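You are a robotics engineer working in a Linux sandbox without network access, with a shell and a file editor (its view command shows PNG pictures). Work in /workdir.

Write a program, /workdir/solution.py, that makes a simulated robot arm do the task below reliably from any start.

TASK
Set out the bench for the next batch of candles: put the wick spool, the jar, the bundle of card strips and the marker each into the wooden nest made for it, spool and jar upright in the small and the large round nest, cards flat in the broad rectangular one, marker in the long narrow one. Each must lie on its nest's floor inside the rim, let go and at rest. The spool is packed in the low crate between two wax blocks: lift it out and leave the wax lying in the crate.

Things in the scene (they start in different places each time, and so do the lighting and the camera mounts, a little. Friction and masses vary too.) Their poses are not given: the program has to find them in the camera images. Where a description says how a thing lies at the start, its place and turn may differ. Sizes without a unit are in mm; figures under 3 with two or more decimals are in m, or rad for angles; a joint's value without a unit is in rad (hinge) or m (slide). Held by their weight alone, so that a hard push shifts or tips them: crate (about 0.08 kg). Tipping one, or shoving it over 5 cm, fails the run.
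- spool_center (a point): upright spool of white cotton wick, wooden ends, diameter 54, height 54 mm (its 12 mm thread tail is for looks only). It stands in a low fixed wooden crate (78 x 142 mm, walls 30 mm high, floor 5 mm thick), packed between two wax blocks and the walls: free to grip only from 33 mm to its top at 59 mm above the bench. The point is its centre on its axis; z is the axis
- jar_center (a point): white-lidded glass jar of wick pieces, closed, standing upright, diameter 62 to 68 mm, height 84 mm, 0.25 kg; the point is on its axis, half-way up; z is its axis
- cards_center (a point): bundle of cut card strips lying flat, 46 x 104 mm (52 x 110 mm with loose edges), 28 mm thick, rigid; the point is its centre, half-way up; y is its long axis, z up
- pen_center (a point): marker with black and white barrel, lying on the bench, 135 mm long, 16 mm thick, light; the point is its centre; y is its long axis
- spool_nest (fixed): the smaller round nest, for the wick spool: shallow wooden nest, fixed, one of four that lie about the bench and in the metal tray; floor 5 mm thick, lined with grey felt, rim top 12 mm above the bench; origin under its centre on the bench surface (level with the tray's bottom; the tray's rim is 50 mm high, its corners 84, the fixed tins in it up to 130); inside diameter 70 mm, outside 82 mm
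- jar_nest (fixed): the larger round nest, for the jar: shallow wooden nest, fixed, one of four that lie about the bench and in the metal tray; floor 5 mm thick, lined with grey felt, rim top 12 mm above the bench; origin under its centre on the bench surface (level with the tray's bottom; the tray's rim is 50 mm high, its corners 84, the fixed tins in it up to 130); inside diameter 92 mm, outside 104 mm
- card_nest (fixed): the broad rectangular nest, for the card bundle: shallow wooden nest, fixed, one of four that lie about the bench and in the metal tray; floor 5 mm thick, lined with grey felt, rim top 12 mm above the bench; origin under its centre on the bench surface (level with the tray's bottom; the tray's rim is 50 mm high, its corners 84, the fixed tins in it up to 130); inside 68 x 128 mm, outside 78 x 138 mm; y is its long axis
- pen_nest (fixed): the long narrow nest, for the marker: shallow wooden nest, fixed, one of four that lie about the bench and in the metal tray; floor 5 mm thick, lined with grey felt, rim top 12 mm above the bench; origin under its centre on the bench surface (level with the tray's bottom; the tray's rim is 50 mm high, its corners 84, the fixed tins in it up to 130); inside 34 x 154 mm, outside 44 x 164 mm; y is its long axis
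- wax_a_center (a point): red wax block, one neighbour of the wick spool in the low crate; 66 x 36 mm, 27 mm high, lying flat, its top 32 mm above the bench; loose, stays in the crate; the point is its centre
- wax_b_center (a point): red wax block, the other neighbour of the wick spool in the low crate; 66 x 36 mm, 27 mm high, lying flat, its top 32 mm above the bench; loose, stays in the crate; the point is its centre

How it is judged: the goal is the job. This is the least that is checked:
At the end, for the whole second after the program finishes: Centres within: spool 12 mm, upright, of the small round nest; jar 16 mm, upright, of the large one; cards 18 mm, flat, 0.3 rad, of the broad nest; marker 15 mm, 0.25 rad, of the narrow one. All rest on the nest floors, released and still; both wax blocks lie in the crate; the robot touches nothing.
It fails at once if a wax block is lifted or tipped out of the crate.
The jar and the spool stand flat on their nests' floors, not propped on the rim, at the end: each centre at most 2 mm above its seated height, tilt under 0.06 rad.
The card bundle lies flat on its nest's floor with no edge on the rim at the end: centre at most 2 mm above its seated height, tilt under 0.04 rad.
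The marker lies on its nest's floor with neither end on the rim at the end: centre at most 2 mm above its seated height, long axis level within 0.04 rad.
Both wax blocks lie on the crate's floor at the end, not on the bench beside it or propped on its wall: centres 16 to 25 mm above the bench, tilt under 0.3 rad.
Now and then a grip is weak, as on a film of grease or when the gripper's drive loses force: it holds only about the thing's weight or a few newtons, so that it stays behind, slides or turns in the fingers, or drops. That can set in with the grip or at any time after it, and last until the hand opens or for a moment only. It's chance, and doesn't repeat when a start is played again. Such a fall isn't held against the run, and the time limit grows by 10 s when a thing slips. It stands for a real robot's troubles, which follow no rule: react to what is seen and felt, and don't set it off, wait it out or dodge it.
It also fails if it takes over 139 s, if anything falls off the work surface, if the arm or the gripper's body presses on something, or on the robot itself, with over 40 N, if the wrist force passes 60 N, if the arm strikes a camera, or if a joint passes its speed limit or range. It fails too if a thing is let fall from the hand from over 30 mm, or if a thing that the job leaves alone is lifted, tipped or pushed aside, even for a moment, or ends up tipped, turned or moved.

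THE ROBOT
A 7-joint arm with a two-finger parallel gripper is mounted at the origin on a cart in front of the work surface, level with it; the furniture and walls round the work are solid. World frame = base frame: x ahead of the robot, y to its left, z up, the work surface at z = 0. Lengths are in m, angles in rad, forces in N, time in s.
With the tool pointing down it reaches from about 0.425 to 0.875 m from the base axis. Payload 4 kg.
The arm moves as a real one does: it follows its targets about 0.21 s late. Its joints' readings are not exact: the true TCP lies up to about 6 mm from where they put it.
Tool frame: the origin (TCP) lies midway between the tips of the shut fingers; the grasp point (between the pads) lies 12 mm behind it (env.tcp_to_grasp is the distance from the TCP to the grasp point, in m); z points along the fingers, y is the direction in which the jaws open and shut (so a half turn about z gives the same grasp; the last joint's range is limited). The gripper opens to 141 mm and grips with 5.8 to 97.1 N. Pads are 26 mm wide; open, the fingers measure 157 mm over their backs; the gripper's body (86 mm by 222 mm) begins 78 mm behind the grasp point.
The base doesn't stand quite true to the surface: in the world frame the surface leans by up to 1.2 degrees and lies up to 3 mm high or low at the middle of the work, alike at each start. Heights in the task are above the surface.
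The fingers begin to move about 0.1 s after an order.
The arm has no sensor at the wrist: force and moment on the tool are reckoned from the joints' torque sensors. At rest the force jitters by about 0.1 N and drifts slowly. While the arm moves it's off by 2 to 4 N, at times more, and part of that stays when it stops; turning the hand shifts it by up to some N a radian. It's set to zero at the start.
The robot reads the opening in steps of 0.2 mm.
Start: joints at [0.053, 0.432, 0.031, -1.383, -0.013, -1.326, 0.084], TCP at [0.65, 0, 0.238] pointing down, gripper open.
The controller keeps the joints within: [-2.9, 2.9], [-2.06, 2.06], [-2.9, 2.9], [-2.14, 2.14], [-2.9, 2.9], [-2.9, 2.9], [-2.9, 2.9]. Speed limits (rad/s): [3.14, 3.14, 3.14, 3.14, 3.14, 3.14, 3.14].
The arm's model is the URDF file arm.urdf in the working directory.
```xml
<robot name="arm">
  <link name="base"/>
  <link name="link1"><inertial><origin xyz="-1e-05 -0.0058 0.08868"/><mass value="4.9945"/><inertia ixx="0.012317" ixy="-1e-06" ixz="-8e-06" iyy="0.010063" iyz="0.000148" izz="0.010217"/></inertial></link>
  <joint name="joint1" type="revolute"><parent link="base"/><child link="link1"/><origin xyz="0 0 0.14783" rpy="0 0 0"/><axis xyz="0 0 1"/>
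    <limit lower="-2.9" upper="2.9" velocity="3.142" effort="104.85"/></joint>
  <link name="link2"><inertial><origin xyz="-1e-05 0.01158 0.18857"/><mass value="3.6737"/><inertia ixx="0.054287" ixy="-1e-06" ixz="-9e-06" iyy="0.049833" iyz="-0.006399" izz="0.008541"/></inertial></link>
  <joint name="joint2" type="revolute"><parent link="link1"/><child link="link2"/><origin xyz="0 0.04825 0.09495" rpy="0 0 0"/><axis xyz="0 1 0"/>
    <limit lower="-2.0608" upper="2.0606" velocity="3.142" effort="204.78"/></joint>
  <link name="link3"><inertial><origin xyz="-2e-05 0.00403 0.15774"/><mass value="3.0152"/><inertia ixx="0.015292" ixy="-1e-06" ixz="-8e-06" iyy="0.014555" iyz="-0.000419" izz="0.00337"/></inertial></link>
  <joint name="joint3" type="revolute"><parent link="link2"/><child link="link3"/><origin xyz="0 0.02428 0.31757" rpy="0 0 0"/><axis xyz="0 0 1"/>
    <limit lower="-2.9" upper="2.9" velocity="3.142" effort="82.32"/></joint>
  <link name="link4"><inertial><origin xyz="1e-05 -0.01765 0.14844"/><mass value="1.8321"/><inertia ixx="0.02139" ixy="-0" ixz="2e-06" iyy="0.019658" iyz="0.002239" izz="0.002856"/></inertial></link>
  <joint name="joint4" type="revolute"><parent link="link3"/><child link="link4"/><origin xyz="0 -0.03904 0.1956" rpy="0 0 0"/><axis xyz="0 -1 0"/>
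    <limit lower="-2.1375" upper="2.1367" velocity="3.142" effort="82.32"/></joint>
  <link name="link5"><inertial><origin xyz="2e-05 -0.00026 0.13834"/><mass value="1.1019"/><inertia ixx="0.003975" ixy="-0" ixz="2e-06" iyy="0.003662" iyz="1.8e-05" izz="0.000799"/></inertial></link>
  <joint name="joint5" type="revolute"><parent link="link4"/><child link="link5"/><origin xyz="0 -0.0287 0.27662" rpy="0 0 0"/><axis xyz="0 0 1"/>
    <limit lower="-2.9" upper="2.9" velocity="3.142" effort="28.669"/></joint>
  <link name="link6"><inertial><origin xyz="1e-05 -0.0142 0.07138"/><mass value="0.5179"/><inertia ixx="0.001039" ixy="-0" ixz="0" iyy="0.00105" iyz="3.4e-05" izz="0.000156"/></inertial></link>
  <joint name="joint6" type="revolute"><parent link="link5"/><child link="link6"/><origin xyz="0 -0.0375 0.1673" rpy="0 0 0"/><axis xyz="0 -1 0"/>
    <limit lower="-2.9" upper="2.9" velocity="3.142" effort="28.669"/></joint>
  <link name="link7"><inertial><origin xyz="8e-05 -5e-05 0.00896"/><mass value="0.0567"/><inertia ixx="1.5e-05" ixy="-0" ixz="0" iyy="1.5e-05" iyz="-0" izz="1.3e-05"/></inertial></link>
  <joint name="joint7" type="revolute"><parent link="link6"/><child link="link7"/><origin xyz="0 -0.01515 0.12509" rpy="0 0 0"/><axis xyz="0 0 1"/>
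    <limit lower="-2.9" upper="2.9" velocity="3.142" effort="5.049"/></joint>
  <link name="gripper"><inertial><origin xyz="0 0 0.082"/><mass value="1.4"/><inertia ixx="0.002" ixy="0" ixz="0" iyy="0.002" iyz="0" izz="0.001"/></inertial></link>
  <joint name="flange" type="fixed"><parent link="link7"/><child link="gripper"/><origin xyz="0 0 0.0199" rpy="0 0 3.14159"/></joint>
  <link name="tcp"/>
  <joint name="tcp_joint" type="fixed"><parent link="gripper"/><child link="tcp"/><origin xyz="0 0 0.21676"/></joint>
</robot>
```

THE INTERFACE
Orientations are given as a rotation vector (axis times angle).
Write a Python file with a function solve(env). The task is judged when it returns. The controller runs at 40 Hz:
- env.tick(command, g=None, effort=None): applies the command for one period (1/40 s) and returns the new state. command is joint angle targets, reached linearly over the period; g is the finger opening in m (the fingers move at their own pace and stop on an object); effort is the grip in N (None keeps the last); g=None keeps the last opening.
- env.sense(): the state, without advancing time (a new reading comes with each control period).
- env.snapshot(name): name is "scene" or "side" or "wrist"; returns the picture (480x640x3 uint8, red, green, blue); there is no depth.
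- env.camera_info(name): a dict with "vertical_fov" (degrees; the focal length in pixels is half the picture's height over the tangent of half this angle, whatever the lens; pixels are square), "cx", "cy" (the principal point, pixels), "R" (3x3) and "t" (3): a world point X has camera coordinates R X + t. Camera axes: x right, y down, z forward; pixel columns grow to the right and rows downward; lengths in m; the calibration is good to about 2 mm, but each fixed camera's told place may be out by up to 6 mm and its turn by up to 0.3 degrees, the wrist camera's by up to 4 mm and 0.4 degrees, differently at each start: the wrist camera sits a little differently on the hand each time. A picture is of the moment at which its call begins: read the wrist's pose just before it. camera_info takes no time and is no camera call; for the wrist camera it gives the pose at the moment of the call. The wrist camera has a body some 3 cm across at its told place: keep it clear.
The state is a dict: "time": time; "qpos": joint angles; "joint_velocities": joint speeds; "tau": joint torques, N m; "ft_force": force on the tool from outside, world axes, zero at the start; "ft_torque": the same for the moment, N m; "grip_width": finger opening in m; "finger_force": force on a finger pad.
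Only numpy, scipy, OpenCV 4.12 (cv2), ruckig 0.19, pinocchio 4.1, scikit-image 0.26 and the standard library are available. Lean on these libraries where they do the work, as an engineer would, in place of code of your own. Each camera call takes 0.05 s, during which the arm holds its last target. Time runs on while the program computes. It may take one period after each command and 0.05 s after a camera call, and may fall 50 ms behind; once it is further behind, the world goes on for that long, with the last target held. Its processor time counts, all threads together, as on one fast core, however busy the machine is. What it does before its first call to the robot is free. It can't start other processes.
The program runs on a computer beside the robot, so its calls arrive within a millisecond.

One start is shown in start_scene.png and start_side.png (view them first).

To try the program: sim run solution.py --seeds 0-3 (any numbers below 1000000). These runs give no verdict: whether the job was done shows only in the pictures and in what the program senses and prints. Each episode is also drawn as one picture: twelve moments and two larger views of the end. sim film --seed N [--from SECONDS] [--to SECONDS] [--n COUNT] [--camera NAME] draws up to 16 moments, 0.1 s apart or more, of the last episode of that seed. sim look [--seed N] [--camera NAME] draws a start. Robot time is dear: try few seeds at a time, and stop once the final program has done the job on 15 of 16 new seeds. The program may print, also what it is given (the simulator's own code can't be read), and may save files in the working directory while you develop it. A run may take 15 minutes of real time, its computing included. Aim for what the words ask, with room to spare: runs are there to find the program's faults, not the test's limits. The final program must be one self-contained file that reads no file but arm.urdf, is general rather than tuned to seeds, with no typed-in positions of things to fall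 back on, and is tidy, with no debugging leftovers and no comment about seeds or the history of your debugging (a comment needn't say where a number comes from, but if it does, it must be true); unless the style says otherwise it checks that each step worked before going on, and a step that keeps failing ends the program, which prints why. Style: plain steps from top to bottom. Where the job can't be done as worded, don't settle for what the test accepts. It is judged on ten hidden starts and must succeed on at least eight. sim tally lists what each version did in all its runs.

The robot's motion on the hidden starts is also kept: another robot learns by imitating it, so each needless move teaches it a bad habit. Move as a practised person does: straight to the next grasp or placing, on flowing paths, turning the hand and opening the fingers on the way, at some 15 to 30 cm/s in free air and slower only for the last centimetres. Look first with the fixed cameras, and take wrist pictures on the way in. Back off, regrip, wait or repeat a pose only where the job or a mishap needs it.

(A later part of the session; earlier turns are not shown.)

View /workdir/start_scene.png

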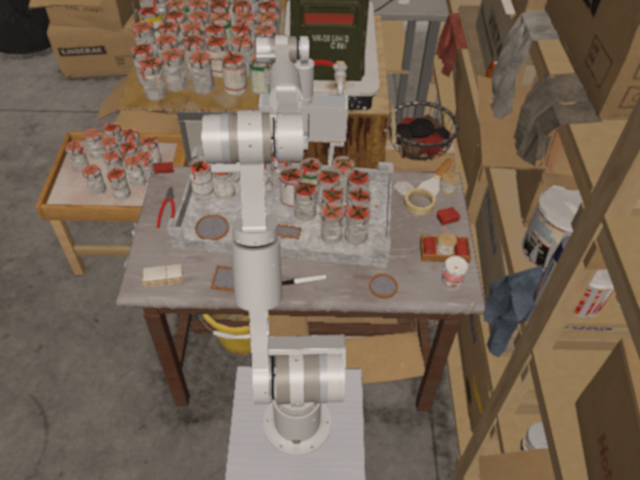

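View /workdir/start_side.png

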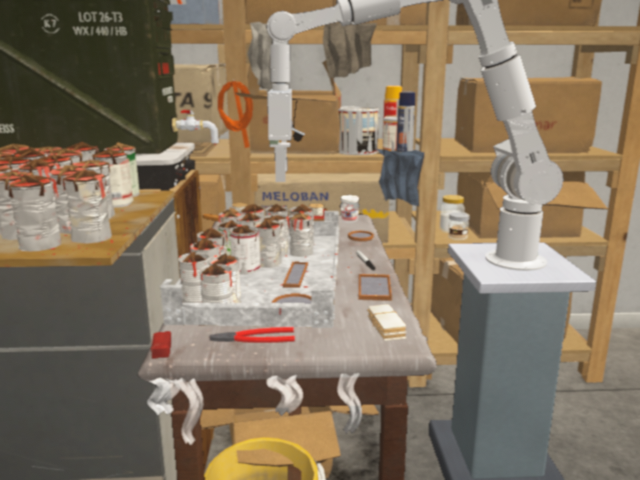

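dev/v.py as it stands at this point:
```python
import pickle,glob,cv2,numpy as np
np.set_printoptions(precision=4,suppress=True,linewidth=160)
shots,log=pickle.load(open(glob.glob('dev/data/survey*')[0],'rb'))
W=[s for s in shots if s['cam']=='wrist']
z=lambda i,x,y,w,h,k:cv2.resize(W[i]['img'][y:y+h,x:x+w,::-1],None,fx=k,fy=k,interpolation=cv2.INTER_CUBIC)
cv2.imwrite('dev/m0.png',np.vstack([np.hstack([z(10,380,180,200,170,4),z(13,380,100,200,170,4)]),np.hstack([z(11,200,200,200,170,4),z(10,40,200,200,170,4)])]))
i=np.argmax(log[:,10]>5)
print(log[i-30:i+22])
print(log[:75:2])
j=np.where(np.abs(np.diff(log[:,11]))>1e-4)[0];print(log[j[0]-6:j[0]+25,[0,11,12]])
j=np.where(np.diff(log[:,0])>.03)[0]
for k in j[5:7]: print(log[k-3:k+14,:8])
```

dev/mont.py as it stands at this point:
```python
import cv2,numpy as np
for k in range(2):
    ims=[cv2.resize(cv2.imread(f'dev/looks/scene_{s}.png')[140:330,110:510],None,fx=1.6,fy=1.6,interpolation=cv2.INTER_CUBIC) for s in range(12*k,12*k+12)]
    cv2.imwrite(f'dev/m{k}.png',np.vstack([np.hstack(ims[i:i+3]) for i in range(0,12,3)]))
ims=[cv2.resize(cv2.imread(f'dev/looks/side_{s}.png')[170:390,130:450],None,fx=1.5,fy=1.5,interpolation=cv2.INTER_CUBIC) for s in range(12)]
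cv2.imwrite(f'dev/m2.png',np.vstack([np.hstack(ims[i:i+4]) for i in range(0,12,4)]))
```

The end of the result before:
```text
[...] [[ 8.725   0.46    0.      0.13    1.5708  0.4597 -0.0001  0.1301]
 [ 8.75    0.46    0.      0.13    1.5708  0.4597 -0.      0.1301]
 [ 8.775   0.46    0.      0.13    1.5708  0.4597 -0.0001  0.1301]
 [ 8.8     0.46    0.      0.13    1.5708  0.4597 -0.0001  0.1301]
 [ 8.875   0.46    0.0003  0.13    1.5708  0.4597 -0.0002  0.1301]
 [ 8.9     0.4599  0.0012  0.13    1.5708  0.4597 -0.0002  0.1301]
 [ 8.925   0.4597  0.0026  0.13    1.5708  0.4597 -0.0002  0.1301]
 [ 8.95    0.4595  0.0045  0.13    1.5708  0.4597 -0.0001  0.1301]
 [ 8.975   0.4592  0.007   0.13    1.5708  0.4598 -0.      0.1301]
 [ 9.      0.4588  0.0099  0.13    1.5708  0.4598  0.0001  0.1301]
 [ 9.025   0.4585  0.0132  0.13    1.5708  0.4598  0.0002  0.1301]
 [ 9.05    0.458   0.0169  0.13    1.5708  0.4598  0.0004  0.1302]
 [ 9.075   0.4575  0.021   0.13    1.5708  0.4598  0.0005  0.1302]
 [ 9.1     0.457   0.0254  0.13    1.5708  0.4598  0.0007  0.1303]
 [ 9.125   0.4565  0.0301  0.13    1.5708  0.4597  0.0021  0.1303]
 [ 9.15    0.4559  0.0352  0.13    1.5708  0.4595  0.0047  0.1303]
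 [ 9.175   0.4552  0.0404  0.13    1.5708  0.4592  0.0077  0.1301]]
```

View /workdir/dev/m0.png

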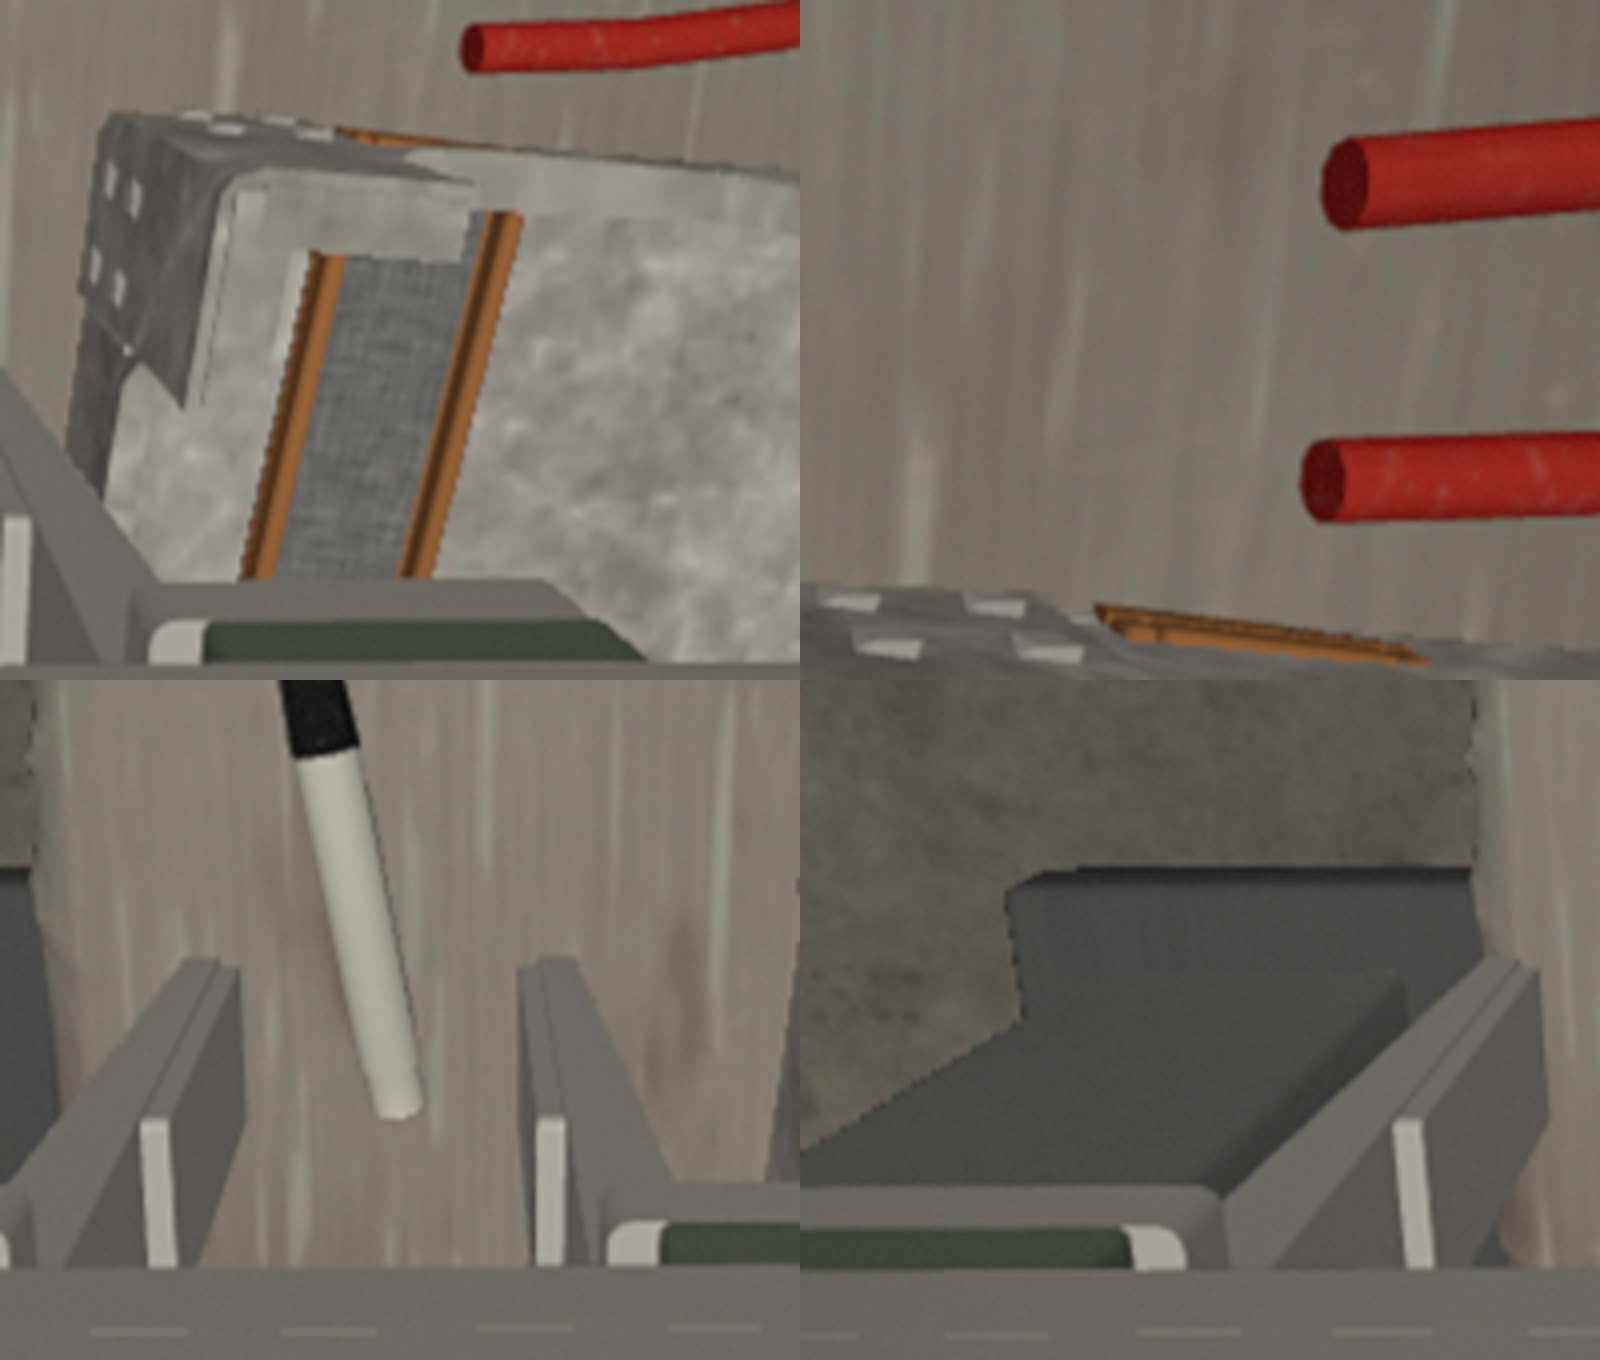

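```bash
cd /workdir; cat > dev/grab.py <<'E'
import pickle,glob
def solve(env):
    o={c:(env.camera_info(c),env.snapshot(c)) for c in ('scene','side','wrist')};o['s']=env.sense()
    pickle.dump(o,open('dev/data/start_%d.pkl'%int(abs(o['scene'][0]['t'][1])*1e7),'wb'))
E
sim run dev/grab.py --seeds 0-23 | tail -2
python - <<'E'
import pickle,glob,cv2,numpy as np,os
L=[cv2.imread(f'dev/looks/scene_{s}.png')[:,:,::-1].astype(float) for s in range(24)]
for f in glob.glob('dev/data/start_*'):
    o=pickle.load(open(f,'rb'));e=[np.abs(l-o['scene'][1]).mean() for l in L];k=np.argmin(e);print(k,round(e[k],1),o['s']['qpos'].round(4));os.rename(f,f'dev/data/s{k}.pkl')
E
```

```text
  peaks (forces smoothed over 0.04 s; joint_speed as a share of its limit): {'wrist_N': 0.02, 'joint_speed': 0.0}
24 run
13 0.0 [ 0.0503  0.4325  0.0342 -1.3833 -0.0098 -1.3281  0.0854]
14 0.0 [ 0.0503  0.4325  0.0342 -1.3834 -0.0098 -1.3281  0.0854]
4 0.0 [ 0.0503  0.4325  0.0342 -1.3834 -0.0098 -1.3281  0.0854]
12 0.0 [ 0.0503  0.4325  0.0342 -1.3834 -0.0098 -1.3281  0.0854]
5 0.0 [ 0.0503  0.4325  0.0342 -1.3833 -0.0098 -1.3281  0.0854]
19 0.0 [ 0.0503  0.4325  0.0342 -1.3834 -0.0098 -1.3281  0.0854]
7 0.0 [ 0.0503  0.4325  0.0342 -1.3833 -0.0098 -1.3281  0.0854]
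18 0.0 [ 0.0503  0.4325  0.0342 -1.3833 -0.0098 -1.3281  0.0854]
6 0.0 [ 0.0503  0.4325  0.0342 -1.3834 -0.0098 -1.3281  0.0854]
11 0.0 [ 0.0503  0.4325  0.0342 -1.3834 -0.0098 -1.3281  0.0854]
16 0.0 [ 0.0503  0.4325  0.0342 -1.3834 -0.0098 -1.3281  0.0854]
15 0.0 [ 0.0503  0.4325  0.0342 -1.3833 -0.0098 -1.3281  0.0854]
17 0.0 [ 0.0503  0.4325  0.0342 -1.3833 -0.0098 -1.3281  0.0854]
8 0.0 [ 0.0503  0.4325  0.0342 -1.3833 -0.0098 -1.3281  0.0854]
1 0.0 [ 0.0503  0.4325  0.0342 -1.3833 -0.0098 -1.3281  0.0854]
3 0.0 [ 0.0503  0.4325  0.0342 -1.3834 -0.0098 -1.3281  0.0854]
23 0.0 [ 0.0503  0.4325  0.0342 -1.3834 -0.0098 -1.3281  0.0854]
2 0.0 [ 0.0503  0.4325  0.0342 -1.3834 -0.0098 -1.3281  0.0854]
10 0.0 [ 0.0503  0.4325  0.0342 -1.3833 -0.0098 -1.3281  0.0854]
20 0.0 [ 0.0503  0.4325  0.0342 -1.3834 -0.0098 -1.3281  0.0854]
0 0.0 [ 0.0503  0.4325  0.0342 -1.3834 -0.0098 -1.3281  0.0854]
9 0.0 [ 0.0503  0.4325  0.0342 -1.3833 -0.0098 -1.3281  0.0854]
22 0.0 [ 0.0503  0.4325  0.0342 -1.3834 -0.0098 -1.3281  0.0854]
21 0.0 [ 0.0503  0.4325  0.0342 -1.3833 -0.0098 -1.3281  0.0854]
```

```bash
cd /workdir; cat > dev/v.py <<'E'
import pickle,glob,cv2,numpy as np
shots,log=pickle.load(open(glob.glob('dev/data/survey*')[0],'rb'))
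W=[s for s in shots if s['cam']=='wrist']
def rect(s,x,y,z,h=.08,res=.00025):
    i=s['info'];f=240/np.tan(np.radians(i['vertical_fov']/2))
    X,Y=np.meshgrid(np.arange(x+h,x-h,-res)[:640],np.arange(y+h,y-h,-res)[:640],indexing='ij');P=np.stack([X,Y,0*X+z],-1)@i['R'].T+i['t']
    return cv2.remap(s['img'][:,:,::-1],(f*P[...,0]/P[...,2]+i['cx']).astype('f4'),(f*P[...,1]/P[...,2]+i['cy']).astype('f4'),cv2.INTER_CUBIC)
cv2.imwrite('dev/m0.png',np.vstack([np.hstack([rect(W[1],.57,-.37,.024),rect(W[3],.43,-.36,.056),rect(W[9],.425,.365,.004)]),np.hstack([rect(W[6],.43,0,.081),rect(W[7],.43,0,.081),rect(W[7],.59,.085,.007)])]))
E
python dev/v.py
```

View /workdir/dev/m0.png

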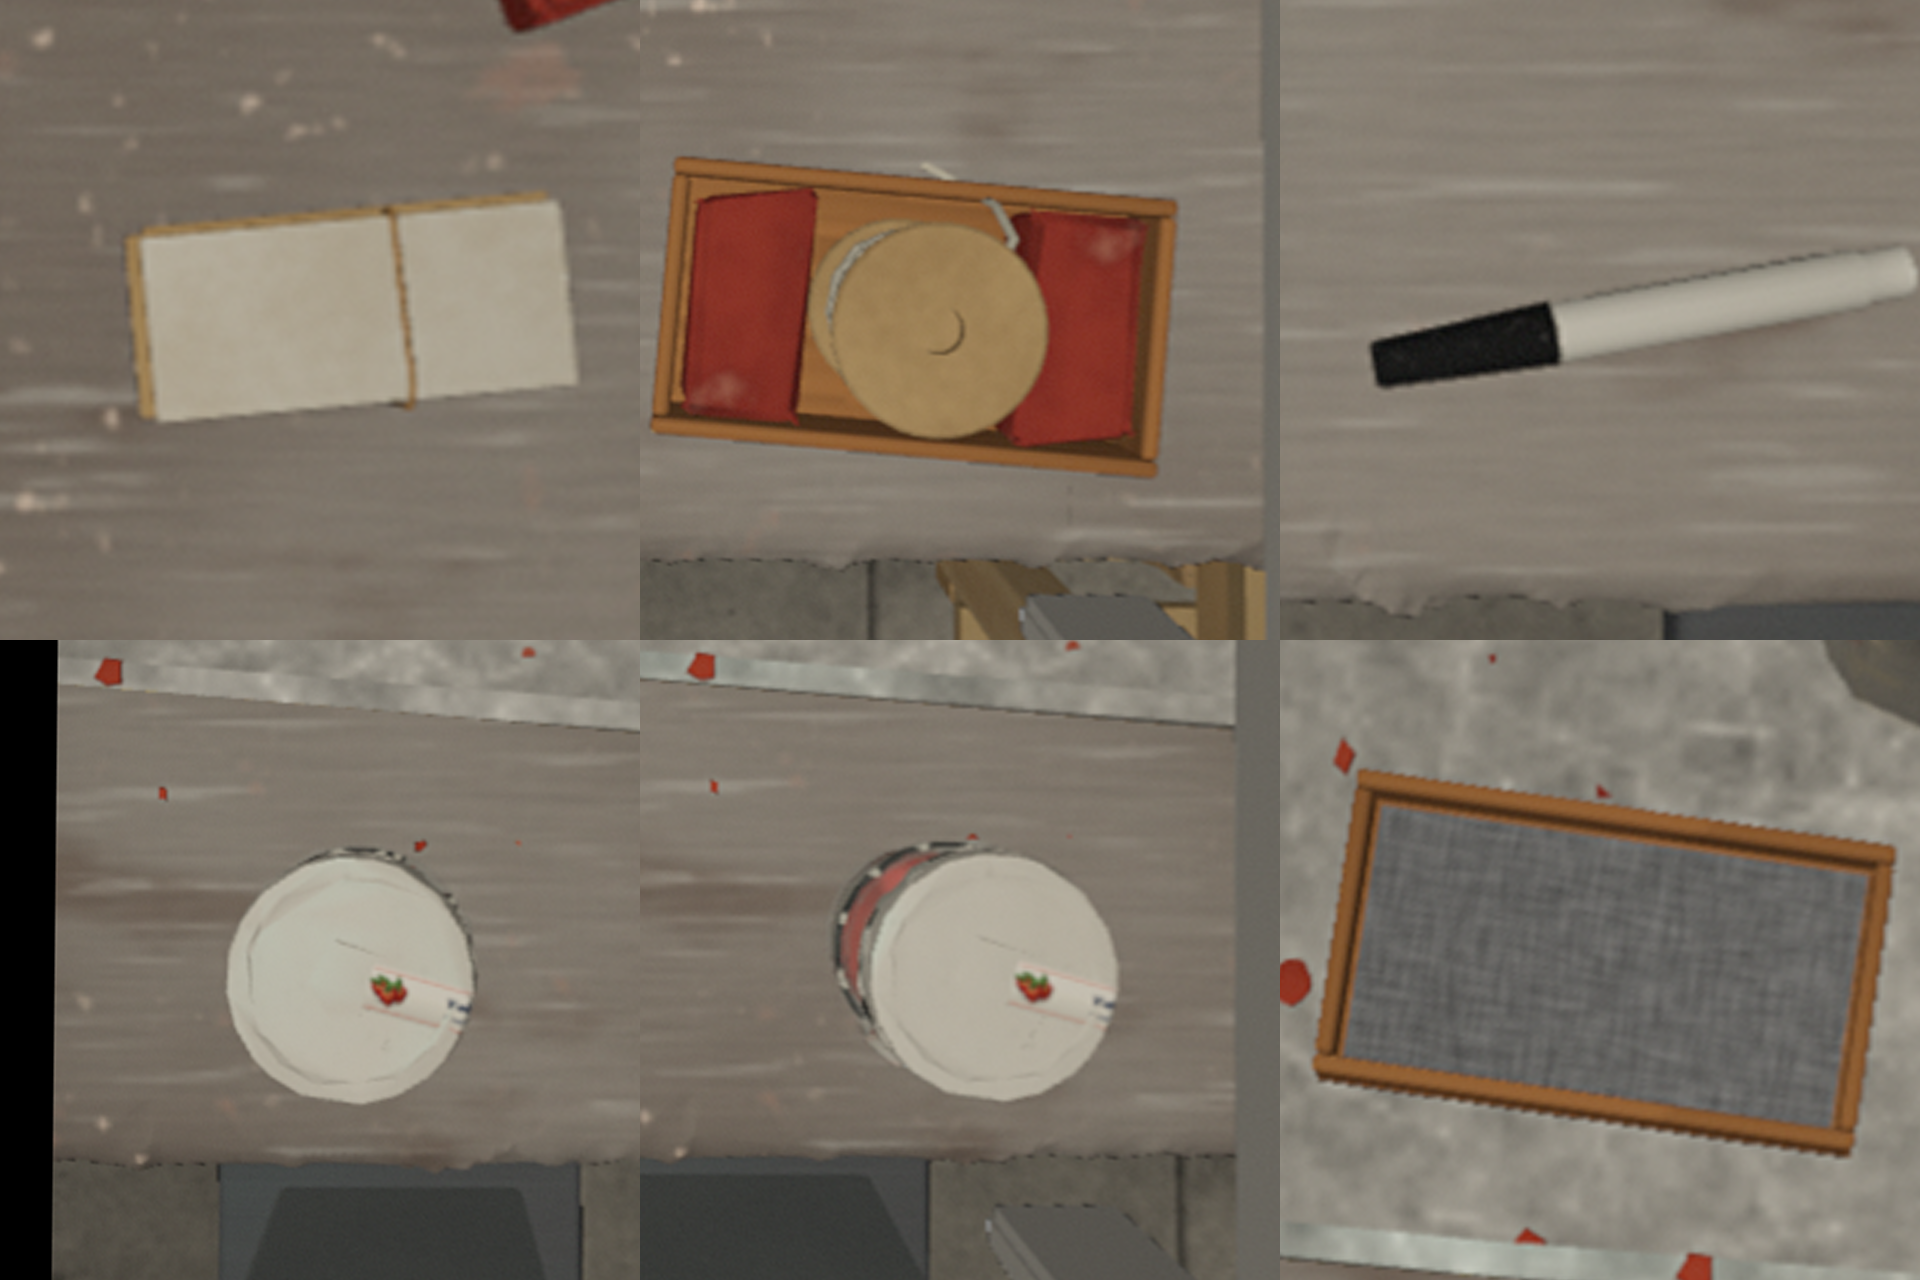

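```bash
cd /workdir; cat > dev/vision.py <<'E'
from dataclasses import dataclass
import cv2
import numpy as np
from scipy.optimize import least_squares
cv2.setNumThreads(1)

def rot_z(yaw):
    c, s = np.cos(yaw), np.sin(yaw)
    return np.array([[c, -s, 0], [s, c, 0], [0, 0, 1]])

def woody(rgb):
    return np.log((rgb[..., 0] + 8) / (rgb[..., 1] + 8)).clip(max=0.5)
def pale(rgb):
    return np.log(rgb[..., 1] + rgb[..., 2] + 30)
def tan(rgb):
    r, g, b = np.log(np.moveaxis(rgb, -1, 0) + 8)
    return np.minimum(g - b, 0.62 + g - r).clip(min=0)

def circle(diameter, top, foot=None, sign=1):
    a = np.linspace(0, 2 * np.pi, int(np.pi * diameter / 3), endpoint=False)
    n = np.c_[np.cos(a), np.sin(a)]
    return edge_rows(n * diameter / 2, n, top, foot, sign)
def polygon(corners, top, foot=None, sign=1, closed=True):
    corners = np.array(corners, float)
    rows = []
    for a, b in list(zip(corners, np.roll(corners, -1, 0)))[:None if closed else -1]:
        length = np.linalg.norm(b - a)
        count = max(int(length / 3), 4)
        u = (np.arange(count) + 1) / (count + 1)
        n = np.array([b[1] - a[1], a[0] - b[0]]) / length
        rows.append(edge_rows(a + u[:, None] * (b - a), np.tile(n, (count, 1)), top, foot, sign))
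    return np.vstack(rows)
def oblong(length, width, *args, **kw):
    return polygon(np.array([[1, 1], [-1, 1], [-1, -1], [1, -1]]) * [length / 2, width / 2], *args, **kw)
def edge_rows(xy, n, top, foot, sign):
    one = np.ones(len(xy))
    return np.c_[xy / 1000, one * top / 1000, one * (top if foot is None else foot) / 1000, n, one * sign]

@dataclass
class Look:
    edges: np.ndarray
    colour: object
    period: float = 0

def nest(outline, inside, outside, period=0):
    felt = np.subtract(inside, 4)
    return Look(np.vstack([outline(*outside, 12, 0), outline(*felt, 5.5, sign=-1)]), woody, period)
LOOKS = dict(
 spool=Look(circle(54, 54), tan), jar=Look(circle(62, 84), pale), cards=Look(oblong(104, 46, 28), pale, np.pi),
 pen=Look(np.vstack([polygon([(22.5, 7.5), (-50, 7.5), (-67.5, 6), (-67.5, -6), (-50, -7.5), (22.5, -7.5)], 8),
                     polygon([(22.5, -8), (67.5, -6), (67.5, 6), (22.5, 8)], 8, sign=-1)]), pale, 2 * np.pi),
 spool_nest=Look(np.vstack([circle(82,12,0),circle(68,12,5,-1)]),woody),
 jar_nest=Look(np.vstack([circle(104,12,0),circle(90,12,5,-1)]),woody),
 card_nest=Look(np.vstack([oblong(138,78,12,0),oblong(126,66,12,5,-1)]),woody,np.pi),
 pen_nest=Look(np.vstack([oblong(164,44,12,0),oblong(152,32,12,5,-1)]),woody,np.pi))

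class Picture:
    def __init__(self, rgb, info, shift=0):
        f = 240 / np.tan(np.radians(info['vertical_fov']) / 2)
        self.K = np.array([[f, 0, info['cx']], [0, f, info['cy']], [0, 0, 1]])
        self.R, self.t = info['R'], info['t'] + shift
        self.eye = -self.R.T @ self.t
        self.rgb = rgb.astype(np.float32)
        self.clear = np.ones(rgb.shape[:2], np.uint8)
    def project(self, points):
        p = (points @ self.R.T + self.t) @ self.K.T
        return p[..., :2] / p[..., 2:]
    def top_view(self, image, corner, z, cell, size):
        plane = np.c_[self.R[:, 0] * cell, self.R[:, 1] * cell, self.R @ [*corner, z] + self.t]
        return cv2.warpPerspective(image, self.K @ plane, tuple(size), flags=cv2.INTER_LINEAR | cv2.WARP_INVERSE_MAP)

def score_maps(pic, look, low, high, z, yaws, cell=0.002):
    e = look.edges
    half = int(np.linalg.norm(e[:, :2], axis=1).max() / cell) + 2
    size = (np.subtract(high, low) / cell).astype(int) + 2 * half + 1
    view = (np.subtract(low, half * cell), z + e[:, 2].max(), cell, size)
    shade = look.colour(pic.top_view(pic.rgb, *view))
    slope = np.dstack([cv2.Sobel(shade, -1, 1, 0), cv2.Sobel(shade, -1, 0, 1)]) / 8
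    slope /= np.maximum(np.hypot(slope[..., :1], slope[..., 1:]), 0.04)
    slope *= cv2.erode(pic.top_view(pic.clear, *view), np.ones((5, 5)))[..., None]
    for yaw in yaws:
        turn = rot_z(yaw)[:2, :2].T
        col, row = np.rint(e[:, :2] @ turn / cell).astype(int).T + half
        template = np.zeros((2 * half + 1, 2 * half + 1, 2), np.float32)
        np.add.at(template, (row, col), -e[:, 6:] * e[:, 4:6] @ turn / len(e))
        yield cv2.matchTemplate(slope, template, cv2.TM_CCORR)
E
cat > dev/t1.py <<'E'
import sys,pickle,time;sys.path.insert(0,'dev')
from vision import *
out=[]
for s in range(24):
    o=pickle.load(open(f'dev/data/s{s}.pkl','rb'));pic=Picture(o['scene'][1],o['scene'][0]);im=cv2.resize(o['scene'][1][:,:,::-1],None,fx=1.6,fy=1.6);t=time.time();txt=''
    for n,l in LOOKS.items():
        yaws=np.arange(0,l.period,.09) if l.period else [0];cell=.003
        M=np.array(list(score_maps(pic,l,(.35,-.5),(.8,.5),0,yaws,cell)));S=M.max(0)
        r,c=np.unravel_index(S.argmax(),S.shape);y=yaws[M[:,r,c].argmax()];b=S.max();cv2.circle(S,(int(c),int(r)),10,0,-1)
        P=l.edges[:,:3]@rot_z(y).T+[.35+c*cell,-.5+r*cell,0]
        for p in pic.project(P):cv2.circle(im,tuple((p*1.6).astype(int)),1,(255,0,0) if 'nest' in n else (0,255,0),-1)
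        r,c=np.unravel_index(S.argmax(),S.shape)
        txt+=f' {n} {b:.2f}/{S.max():.2f}'
    print(s,txt,round(time.time()-t,2));out.append(im[224:528,176:816])
for k in range(2):cv2.imwrite(f'dev/m{k}.png',np.vstack([np.hstack(out[i:i+3]) for i in range(12*k,12*k+12,3)]))
E
python dev/t1.py
```

View /workdir/dev/m0.png

```text
0  spool 0.93/0.80 jar 1.00/0.90 cards 0.98/0.74 pen 0.96/0.80 spool_nest 0.41/0.35 jar_nest 0.98/0.28 card_nest 0.39/0.36 pen_nest 0.75/0.59 2.17
1  spool 0.98/0.64 jar 1.00/0.99 cards 0.98/0.78 pen 0.96/0.70 spool_nest 1.00/0.31 jar_nest 0.97/0.24 card_nest 0.40/0.36 pen_nest 0.33/0.31 1.68
2  spool 0.95/0.80 jar 0.99/0.88 cards 0.98/0.74 pen 0.96/0.82 spool_nest 0.37/0.33 jar_nest 0.80/0.28 card_nest 0.45/0.43 pen_nest 0.92/0.61 1.9
3  spool 0.96/0.59 jar 1.00/0.92 cards 0.98/0.77 pen 0.95/0.76 spool_nest 0.35/0.32 jar_nest 0.79/0.27 card_nest 0.38/0.37 pen_nest 0.73/0.52 2.09
4  spool 0.76/0.76 jar 0.99/0.99 cards 0.98/0.77 pen 0.97/0.77 spool_nest 1.00/0.28 jar_nest 0.97/0.29 card_nest 0.31/0.30 pen_nest 0.32/0.27 2.13
5  spool 0.79/0.62 jar 1.00/0.93 cards 0.83/0.79 pen 0.96/0.80 spool_nest 0.38/0.37 jar_nest 0.43/0.32 card_nest 0.81/0.45 pen_nest 0.63/0.51 2.08
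6  spool 0.89/0.59 jar 1.00/0.99 cards 0.98/0.83 pen 0.96/0.78 spool_nest 0.95/0.41 jar_nest 0.27/0.27 card_nest 0.45/0.38 pen_nest 0.85/0.57 1.91
7  spool 0.82/0.63 jar 0.99/0.90 cards 0.98/0.78 pen 0.79/0.75 spool_nest 0.88/0.39 jar_nest 0.36/0.29 card_nest 0.90/0.42 pen_nest 0.42/0.42 1.5
8  spool 0.93/0.59 jar 0.99/0.98 cards 0.98/0.80 pen 0.95/0.76 spool_nest 0.98/0.29 jar_nest 0.34/0.25 card_nest 0.41/0.39 pen_nest 0.82/0.60 1.66
9  spool 0.82/0.71 jar 1.00/1.00 cards 0.98/0.82 pen 0.96/0.78 spool_nest 0.99/0.33 jar_nest 0.74/0.29 card_nest 0.40/0.34 pen_nest 0.60/0.49 1.87
10  spool 0.96/0.57 jar 0.99/0.92 cards 0.98/0.76 pen 0.97/0.74 spool_nest 0.36/0.35 jar_nest 0.68/0.29 card_nest 0.91/0.46 pen_nest 0.43/0.43 1.89
11  spool 0.96/0.80 jar 1.00/0.91 cards 0.98/0.77 pen 0.95/0.80 spool_nest 0.96/0.44 jar_nest 1.00/0.30 card_nest 0.45/0.45 pen_nest 0.34/0.31 1.64
12  spool 0.81/0.62 jar 1.00/0.96 cards 0.98/0.78 pen 0.97/0.76 spool_nest 0.92/0.34 jar_nest 1.00/0.27 card_nest 0.36/0.31 pen_nest 0.42/0.37 1.6
13  spool 0.94/0.59 jar 0.92/0.92 cards 0.98/0.77 pen 0.78/0.76 spool_nest 1.00/0.42 jar_nest 0.28/0.25 card_nest 0.75/0.41 pen_nest 0.39/0.38 1.66
14  spool 0.95/0.52 jar 1.00/0.99 cards 0.98/0.77 pen 0.97/0.73 spool_nest 0.99/0.37 jar_nest 0.98/0.26 card_nest 0.94/0.46 pen_nest 0.45/0.41 1.5
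15  spool 0.85/0.73 jar 1.00/0.92 cards 0.98/0.78 pen 0.96/0.79 spool_nest 0.98/0.29 jar_nest 1.00/0.25 card_nest 0.43/0.31 pen_nest 0.40/0.38 2.07
16  spool 0.88/0.85 jar 1.00/0.97 cards 0.99/0.77 pen 0.95/0.78 spool_nest 0.98/0.38 jar_nest 0.58/0.28 card_nest 0.95/0.45 pen_nest 0.42/0.41 1.83
17  spool 0.94/0.57 jar 1.00/0.91 cards 0.98/0.75 pen 0.87/0.77 spool_nest 0.38/0.36 jar_nest 0.96/0.26 card_nest 0.89/0.47 pen_nest 0.59/0.54 1.77
18  spool 0.95/0.75 jar 1.00/0.99 cards 0.97/0.76 pen 0.96/0.74 spool_nest 0.99/0.42 jar_nest 0.39/0.27 card_nest 0.76/0.39 pen_nest 0.38/0.37 1.64
19  spool 0.95/0.75 jar 0.99/0.93 cards 0.98/0.77 pen 0.96/0.73 spool_nest 1.00/0.37 jar_nest 0.92/0.24 card_nest 0.42/0.41 pen_nest 0.79/0.54 1.51
20  spool 0.96/0.52 jar 0.99/0.94 cards 0.98/0.86 pen 0.97/0.79 spool_nest 0.34/0.25 jar_nest 0.26/0.24 card_nest 0.43/0.42 pen_nest 0.92/0.59 1.5
21  spool 0.78/0.61 jar 1.00/0.98 cards 0.98/0.77 pen 0.95/0.76 spool_nest 0.97/0.45 jar_nest 0.42/0.31 card_nest 0.45/0.41 pen_nest 0.79/0.52 1.63
22  spool 0.89/0.81 jar 1.00/0.89 cards 0.98/0.81 pen 0.88/0.78 spool_nest 0.49/0.32 jar_nest 0.99/0.30 card_nest 0.62/0.34 pen_nest 0.42/0.42 1.67
23  spool 0.95/0.77 jar 0.99/0.88 cards 0.98/0.75 pen 0.96/0.76 spool_nest 0.37/0.37 jar_nest 0.33/0.30 card_nest 0.93/0.47 pen_nest 0.84/0.62 1.59
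```

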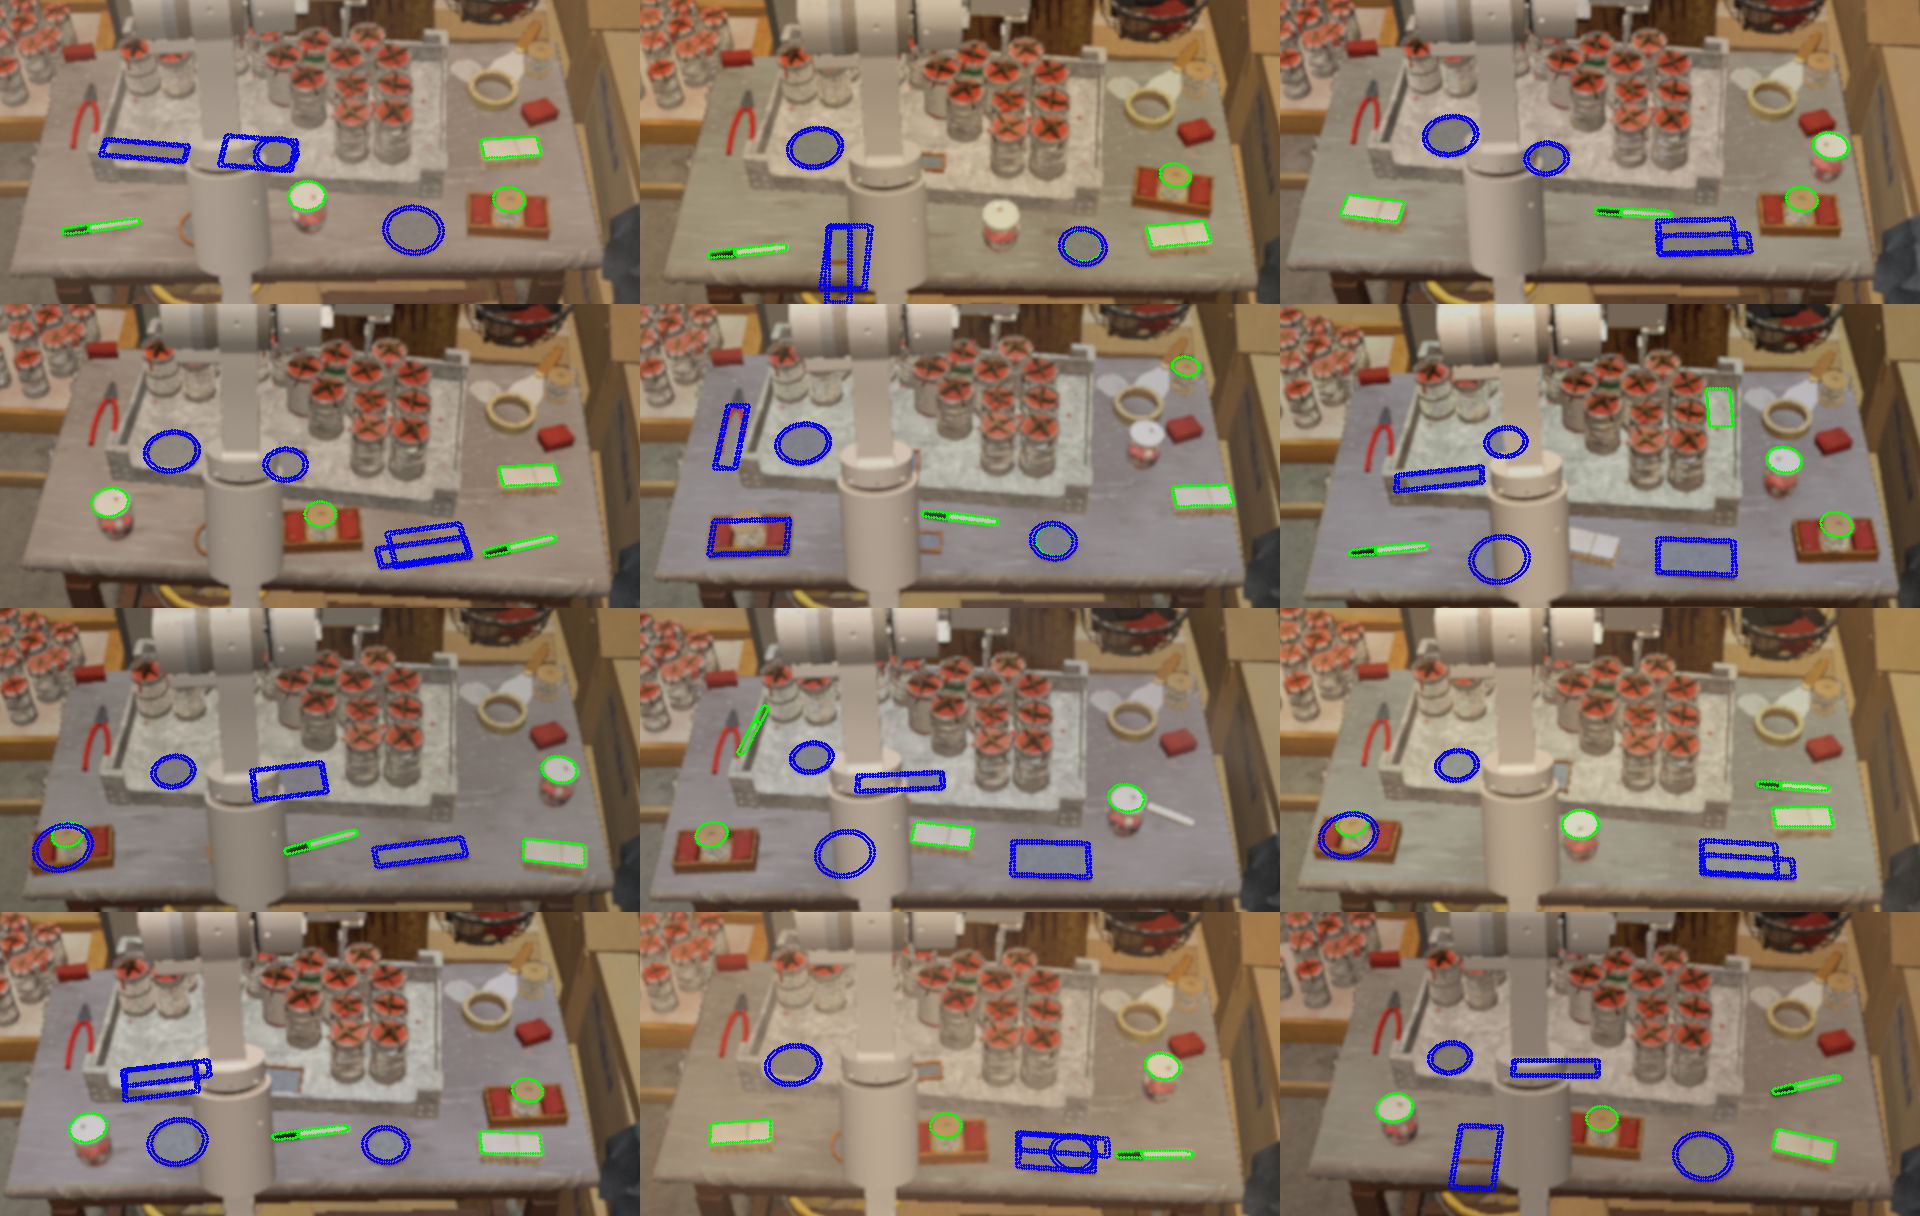

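```bash
cd /workdir; cat >> dev/vision.py <<'E'

def outline(pic, look, pose):
    e = look.edges
    turn = rot_z(pose[3]).T
    normals = np.c_[e[:, 4:6], np.zeros(len(e))]
    side_shows = np.sum((pic.eye - pose[:3] - e[:, :3] @ turn) * (normals @ turn), 1) * e[:, 6] > 0
    return np.c_[e[:, :2], np.where(side_shows, e[:, 3], e[:, 2])], normals

def measure(pic, look, pose, reach):
    points, normals = outline(pic, look, pose)
    place = lambda p, x: p @ rot_z(x[3]).T + x[:3]
    uv = pic.project(place(points, pose))
    along = pic.project(place(points + 0.001 * np.cross([0, 0, 1], normals), pose)) - uv
    across = np.c_[-along[:, 1], along[:, 0]] / np.linalg.norm(along, axis=1)[:, None]
    steps = np.arange(-reach - 1.5, reach + 1.6, 0.5)
    line = (uv[:, None] + steps[:, None] * across[:, None]).astype(np.float32)
    shade = look.colour(cv2.remap(pic.rgb, line, None, cv2.INTER_LINEAR))
    fall = (shade[:, :-4] - shade[:, 4:]) * look.edges[:, 6:]
    best = fall[:, 1:-1].argmax(1) + 1
    a, b, c = (fall[np.arange(len(fall)), best + k] for k in (-1, 0, 1))
    offset = steps[best + 2] + 0.25 * (a - c) / np.minimum(a - 2 * b + c, -1e-6)
    visible = cv2.remap(pic.clear, line, None, cv2.INTER_NEAREST).all(1)
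    good = visible & (b > 0.06) & (b >= a) & (b >= c)
    return points[good], across[good], (uv + offset[:, None] * across)[good], visible

def fit(pic, look, pose, prior=None, spread=(.01,.01,.01,.1), reaches=(4,2)):
    prior = pose if prior is None else prior
    for reach in reaches:
        points, across, seen, visible = measure(pic, look, pose, reach)
        def misfit(x):
            return np.r_[np.sum((pic.project(points @ rot_z(x[3]).T + x[:3]) - seen) * across, 1), (x - prior) / spread]
        r = least_squares(misfit, pose, loss='soft_l1', f_scale=0.4, x_scale=spread, max_nfev=6)
        pose = r.x
    return pose, np.sum(abs(r.fun[:-4]) < 1) / max(visible.sum(),1), visible.mean(), r.fun[:-4].std()
def track(pic,look,pose,r=.02,turn=.15):
    yaws=pose[3]+np.arange(-turn,turn+.01,.05) if look.period else [0]
    M=np.array(list(score_maps(pic,look,pose[:2]-r,pose[:2]+r,pose[2],yaws)))
    k,row,col=np.unravel_index(M.argmax(),M.shape)
    return fit(pic,look,np.r_[pose[:2]-r+[col*.002,row*.002],pose[2],yaws[k]])
E
cat > dev/t2.py <<'E'
import sys,pickle,time,glob;sys.path.insert(0,'dev')
from vision import *
np.set_printoptions(precision=4,suppress=True,linewidth=160)
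shots,log=pickle.load(open(glob.glob('dev/data/survey*')[0],'rb'))
W=[s for s in shots if s['cam']=='wrist']
G=dict(spool=(.43,-.36,.002,0),jar=(.427,0,0,0),cards=(.57,-.38,0,1.65),pen=(.425,.365,0,1.75),jar_nest=(.405,-.19,0,0),spool_nest=(.42,.18,0,0),card_nest=(.59,.085,0,1.43),pen_nest=(.6,.3,0,1.42))
for k1 in (0,):
 for n,g in G.items():
  for i,s in enumerate(W):
    pic=Picture(s['img'],s['info']);pic.clear[320:]=0;g=np.array(g);uv=pic.project(g[:3])
    if not(20<uv[0]<620 and 10<uv[1]<310):continue
    t=time.time();p,a,v,sd=track(pic,LOOKS[n],g)
    print(n,i,uv.round(),s['T'][2,3].round(2),p,'%.2f %.2f %.2f'%(a,v,sd),round(time.time()-t,3))
# strips
def strip(img,x0,y0):
    g=img.astype(float).mean(2);r=g[y0-20:y0+20,x0-20:x0+20]
    T=np.zeros((24,14),np.float32);T[8:,4:10]=1
    M=cv2.matchTemplate(r.astype('f4'),T,cv2.TM_CCOEFF_NORMED);y,x=np.unravel_index(M.argmax(),M.shape)
    return x0-20+x+6.5,y0-20+y+7.5,round(M.max(),2)
for s in range(24):
    im=pickle.load(open(f'dev/data/s{s}.pkl','rb'))['wrist'][1];print(s,np.r_[strip(im,122,314),strip(im,450,314)])
E
python dev/t2.py
```

```text
spool 1 [169. 212.] 0.2 [ 0.4291 -0.3552  0.0071  0.    ] 0.95 1.00 0.39 0.034
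spool 2 [281. 220.] 0.15 [ 0.4274 -0.3544  0.0043  0.    ] 0.88 1.00 0.51 0.018
spool 3 [276. 232.] 0.1 [ 0.4277 -0.3543  0.0038 -0.0001] 0.89 1.00 0.42 0.019
spool 15 [119. 183.] -0.0 [ 0.4292 -0.3548  0.0032 -0.0002] 0.84 0.66 0.49 0.019
jar 6 [267. 124.] 0.13 [ 0.4245 -0.007  -0.0053 -0.0001] 1.00 1.00 0.35 0.018
jar 7 [266. 234.] 0.13 [ 0.4254 -0.0086 -0.004  -0.0001] 0.94 1.00 0.52 0.018
cards 0 [606. 275.] 0.24 [ 0.5744 -0.3673  0.0033  1.6646] 0.96 0.68 0.25 0.033
cards 1 [295. 230.] 0.2 [ 0.5725 -0.3786 -0.0001  1.6631] 1.00 1.00 0.21 0.032
cards 2 [422. 240.] 0.15 [ 0.573  -0.3777 -0.0064  1.6644] 0.85 1.00 0.39 0.034
cards 3 [439. 254.] 0.1 [ 0.5735 -0.3775 -0.0061  1.6625] 0.80 0.85 0.21 0.032
cards 15 [382. 219.] -0.0 [ 0.5734 -0.3774 -0.0049  1.6637] 1.00 0.85 0.15 0.032
pen 9 [285. 229.] 0.13 [ 0.4245  0.352  -0.0161  1.7449] 0.92 1.00 0.94 0.036
pen 10 [285. 229.] 0.13 [ 0.4249  0.3527 -0.0125  1.7447] 0.89 1.00 0.88 0.036
pen 11 [285. 229.] 0.13 [ 0.4249  0.3527 -0.0123  1.7447] 0.87 1.00 0.87 0.035
pen 12 [285. 229.] 0.13 [ 0.4245  0.3523 -0.0149  1.7409] 0.71 1.00 0.73 0.036
pen 13 [158. 280.] -0.01 [0.43   0.3562 0.0054 1.7375] 0.86 0.61 0.58 0.036
jar_nest 1 [128.  44.] 0.2 [ 0.4029 -0.1904 -0.0021 -0.0004] 0.66 0.78 1.05 0.025
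jar_nest 2 [248.  27.] 0.15 [ 0.4035 -0.1889 -0.0035 -0.0003] 0.72 0.62 0.91 0.021
jar_nest 4 [244. 129.] 0.11 [ 0.4043 -0.1898 -0.0032 -0.0001] 0.99 1.00 0.48 0.022
jar_nest 5 [253. 234.] 0.13 [ 0.4048 -0.1908 -0.0029 -0.0002] 0.90 1.00 0.59 0.022
spool_nest 7 [250.  19.] 0.13 [ 0.4201  0.1811 -0.0057  0.0003] 0.60 0.60 0.88 0.02
spool_nest 8 [280. 223.] 0.13 [ 0.4216  0.1805 -0.0054 -0.    ] 0.97 1.00 0.50 0.022
spool_nest 14 [231. 143.] -0.0 [ 0.4215  0.1814 -0.0045 -0.0006] 0.82 1.00 0.72 0.023
card_nest 0 [241. 260.] 0.24 [ 0.5865  0.0856 -0.0076  1.4208] 0.82 1.00 0.68 0.039
card_nest 6 [464.  12.] 0.13 [ 0.5921  0.0857 -0.0121  1.4238] 0.70 0.54 1.03 0.041
card_nest 7 [449. 140.] 0.13 [ 0.5899  0.0835 -0.0052  1.4245] 0.67 1.00 0.51 0.037
pen_nest 0 [ 70. 253.] 0.24 [ 0.5907  0.3052 -0.0202  1.4417] 0.67 0.97 0.84 0.045
pen_nest 8 [489.  84.] 0.13 [ 0.5987  0.2974 -0.0027  1.4456] 0.70 0.83 0.59 0.043
pen_nest 9 [466. 294.] 0.13 [ 0.6016  0.3027 -0.0032  1.4516] 0.48 0.64 0.56 0.04
pen_nest 10 [466. 294.] 0.13 [ 0.6008  0.3031 -0.0018  1.4486] 0.56 0.64 0.55 0.04
pen_nest 11 [466. 294.] 0.13 [ 0.6018  0.3027 -0.0035  1.4523] 0.53 0.63 0.81 0.041
pen_nest 12 [466. 294.] 0.13 [ 0.601   0.303  -0.0021  1.4501] 0.54 0.63 0.60 0.042
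0 [121.5  309.5    0.88 453.5  308.5    0.88]
1 [113.5  307.5    0.88 444.5  306.5    0.9 ]
2 [123.5  308.5    0.87 450.5  309.5    0.83]
3 [117.5  304.5    0.87 451.5  304.5    0.87]
4 [123.5  301.5    0.81 447.5  301.5    0.79]
5 [124.5  301.5    0.66 451.5  301.5    0.71]
6 [118.5  306.5    0.84 455.5  306.5    0.87]
7 [116.5  305.5    0.86 448.5  304.5    0.87]
8 [116.5  305.5    0.88 447.5  307.5    0.86]
9 [122.5  303.5    0.86 455.5  303.5    0.87]
10 [117.5  307.5    0.86 442.5  305.5    0.91]
11 [125.5  307.5    0.79 451.5  308.5    0.88]
12 [115.5  303.5    0.86 451.5  303.5    0.86]
13 [122.5  304.5    0.86 456.5  305.5    0.87]
14 [121.5  308.5    0.87 452.5  308.5    0.9 ]
15 [108.5  304.5    0.82 444.5  304.5    0.87]
16 [116.5  309.5    0.87 450.5  310.5    0.88]
17 [114.5  301.5    0.8  451.5  301.5    0.86]
18 [118.5  310.5    0.87 453.5  311.5    0.88]
19 [115.5  304.5    0.87 445.5  305.5    0.89]
20 [119.5  306.5    0.58 452.5  305.5    0.9 ]
21 [119.5  301.5    0.85 452.5  301.5    0.87]
22 [123.5  305.5    0.87 450.5  304.5    0.89]
23 [117.5  308.5    0.87 453.5  310.5    0.69]
```

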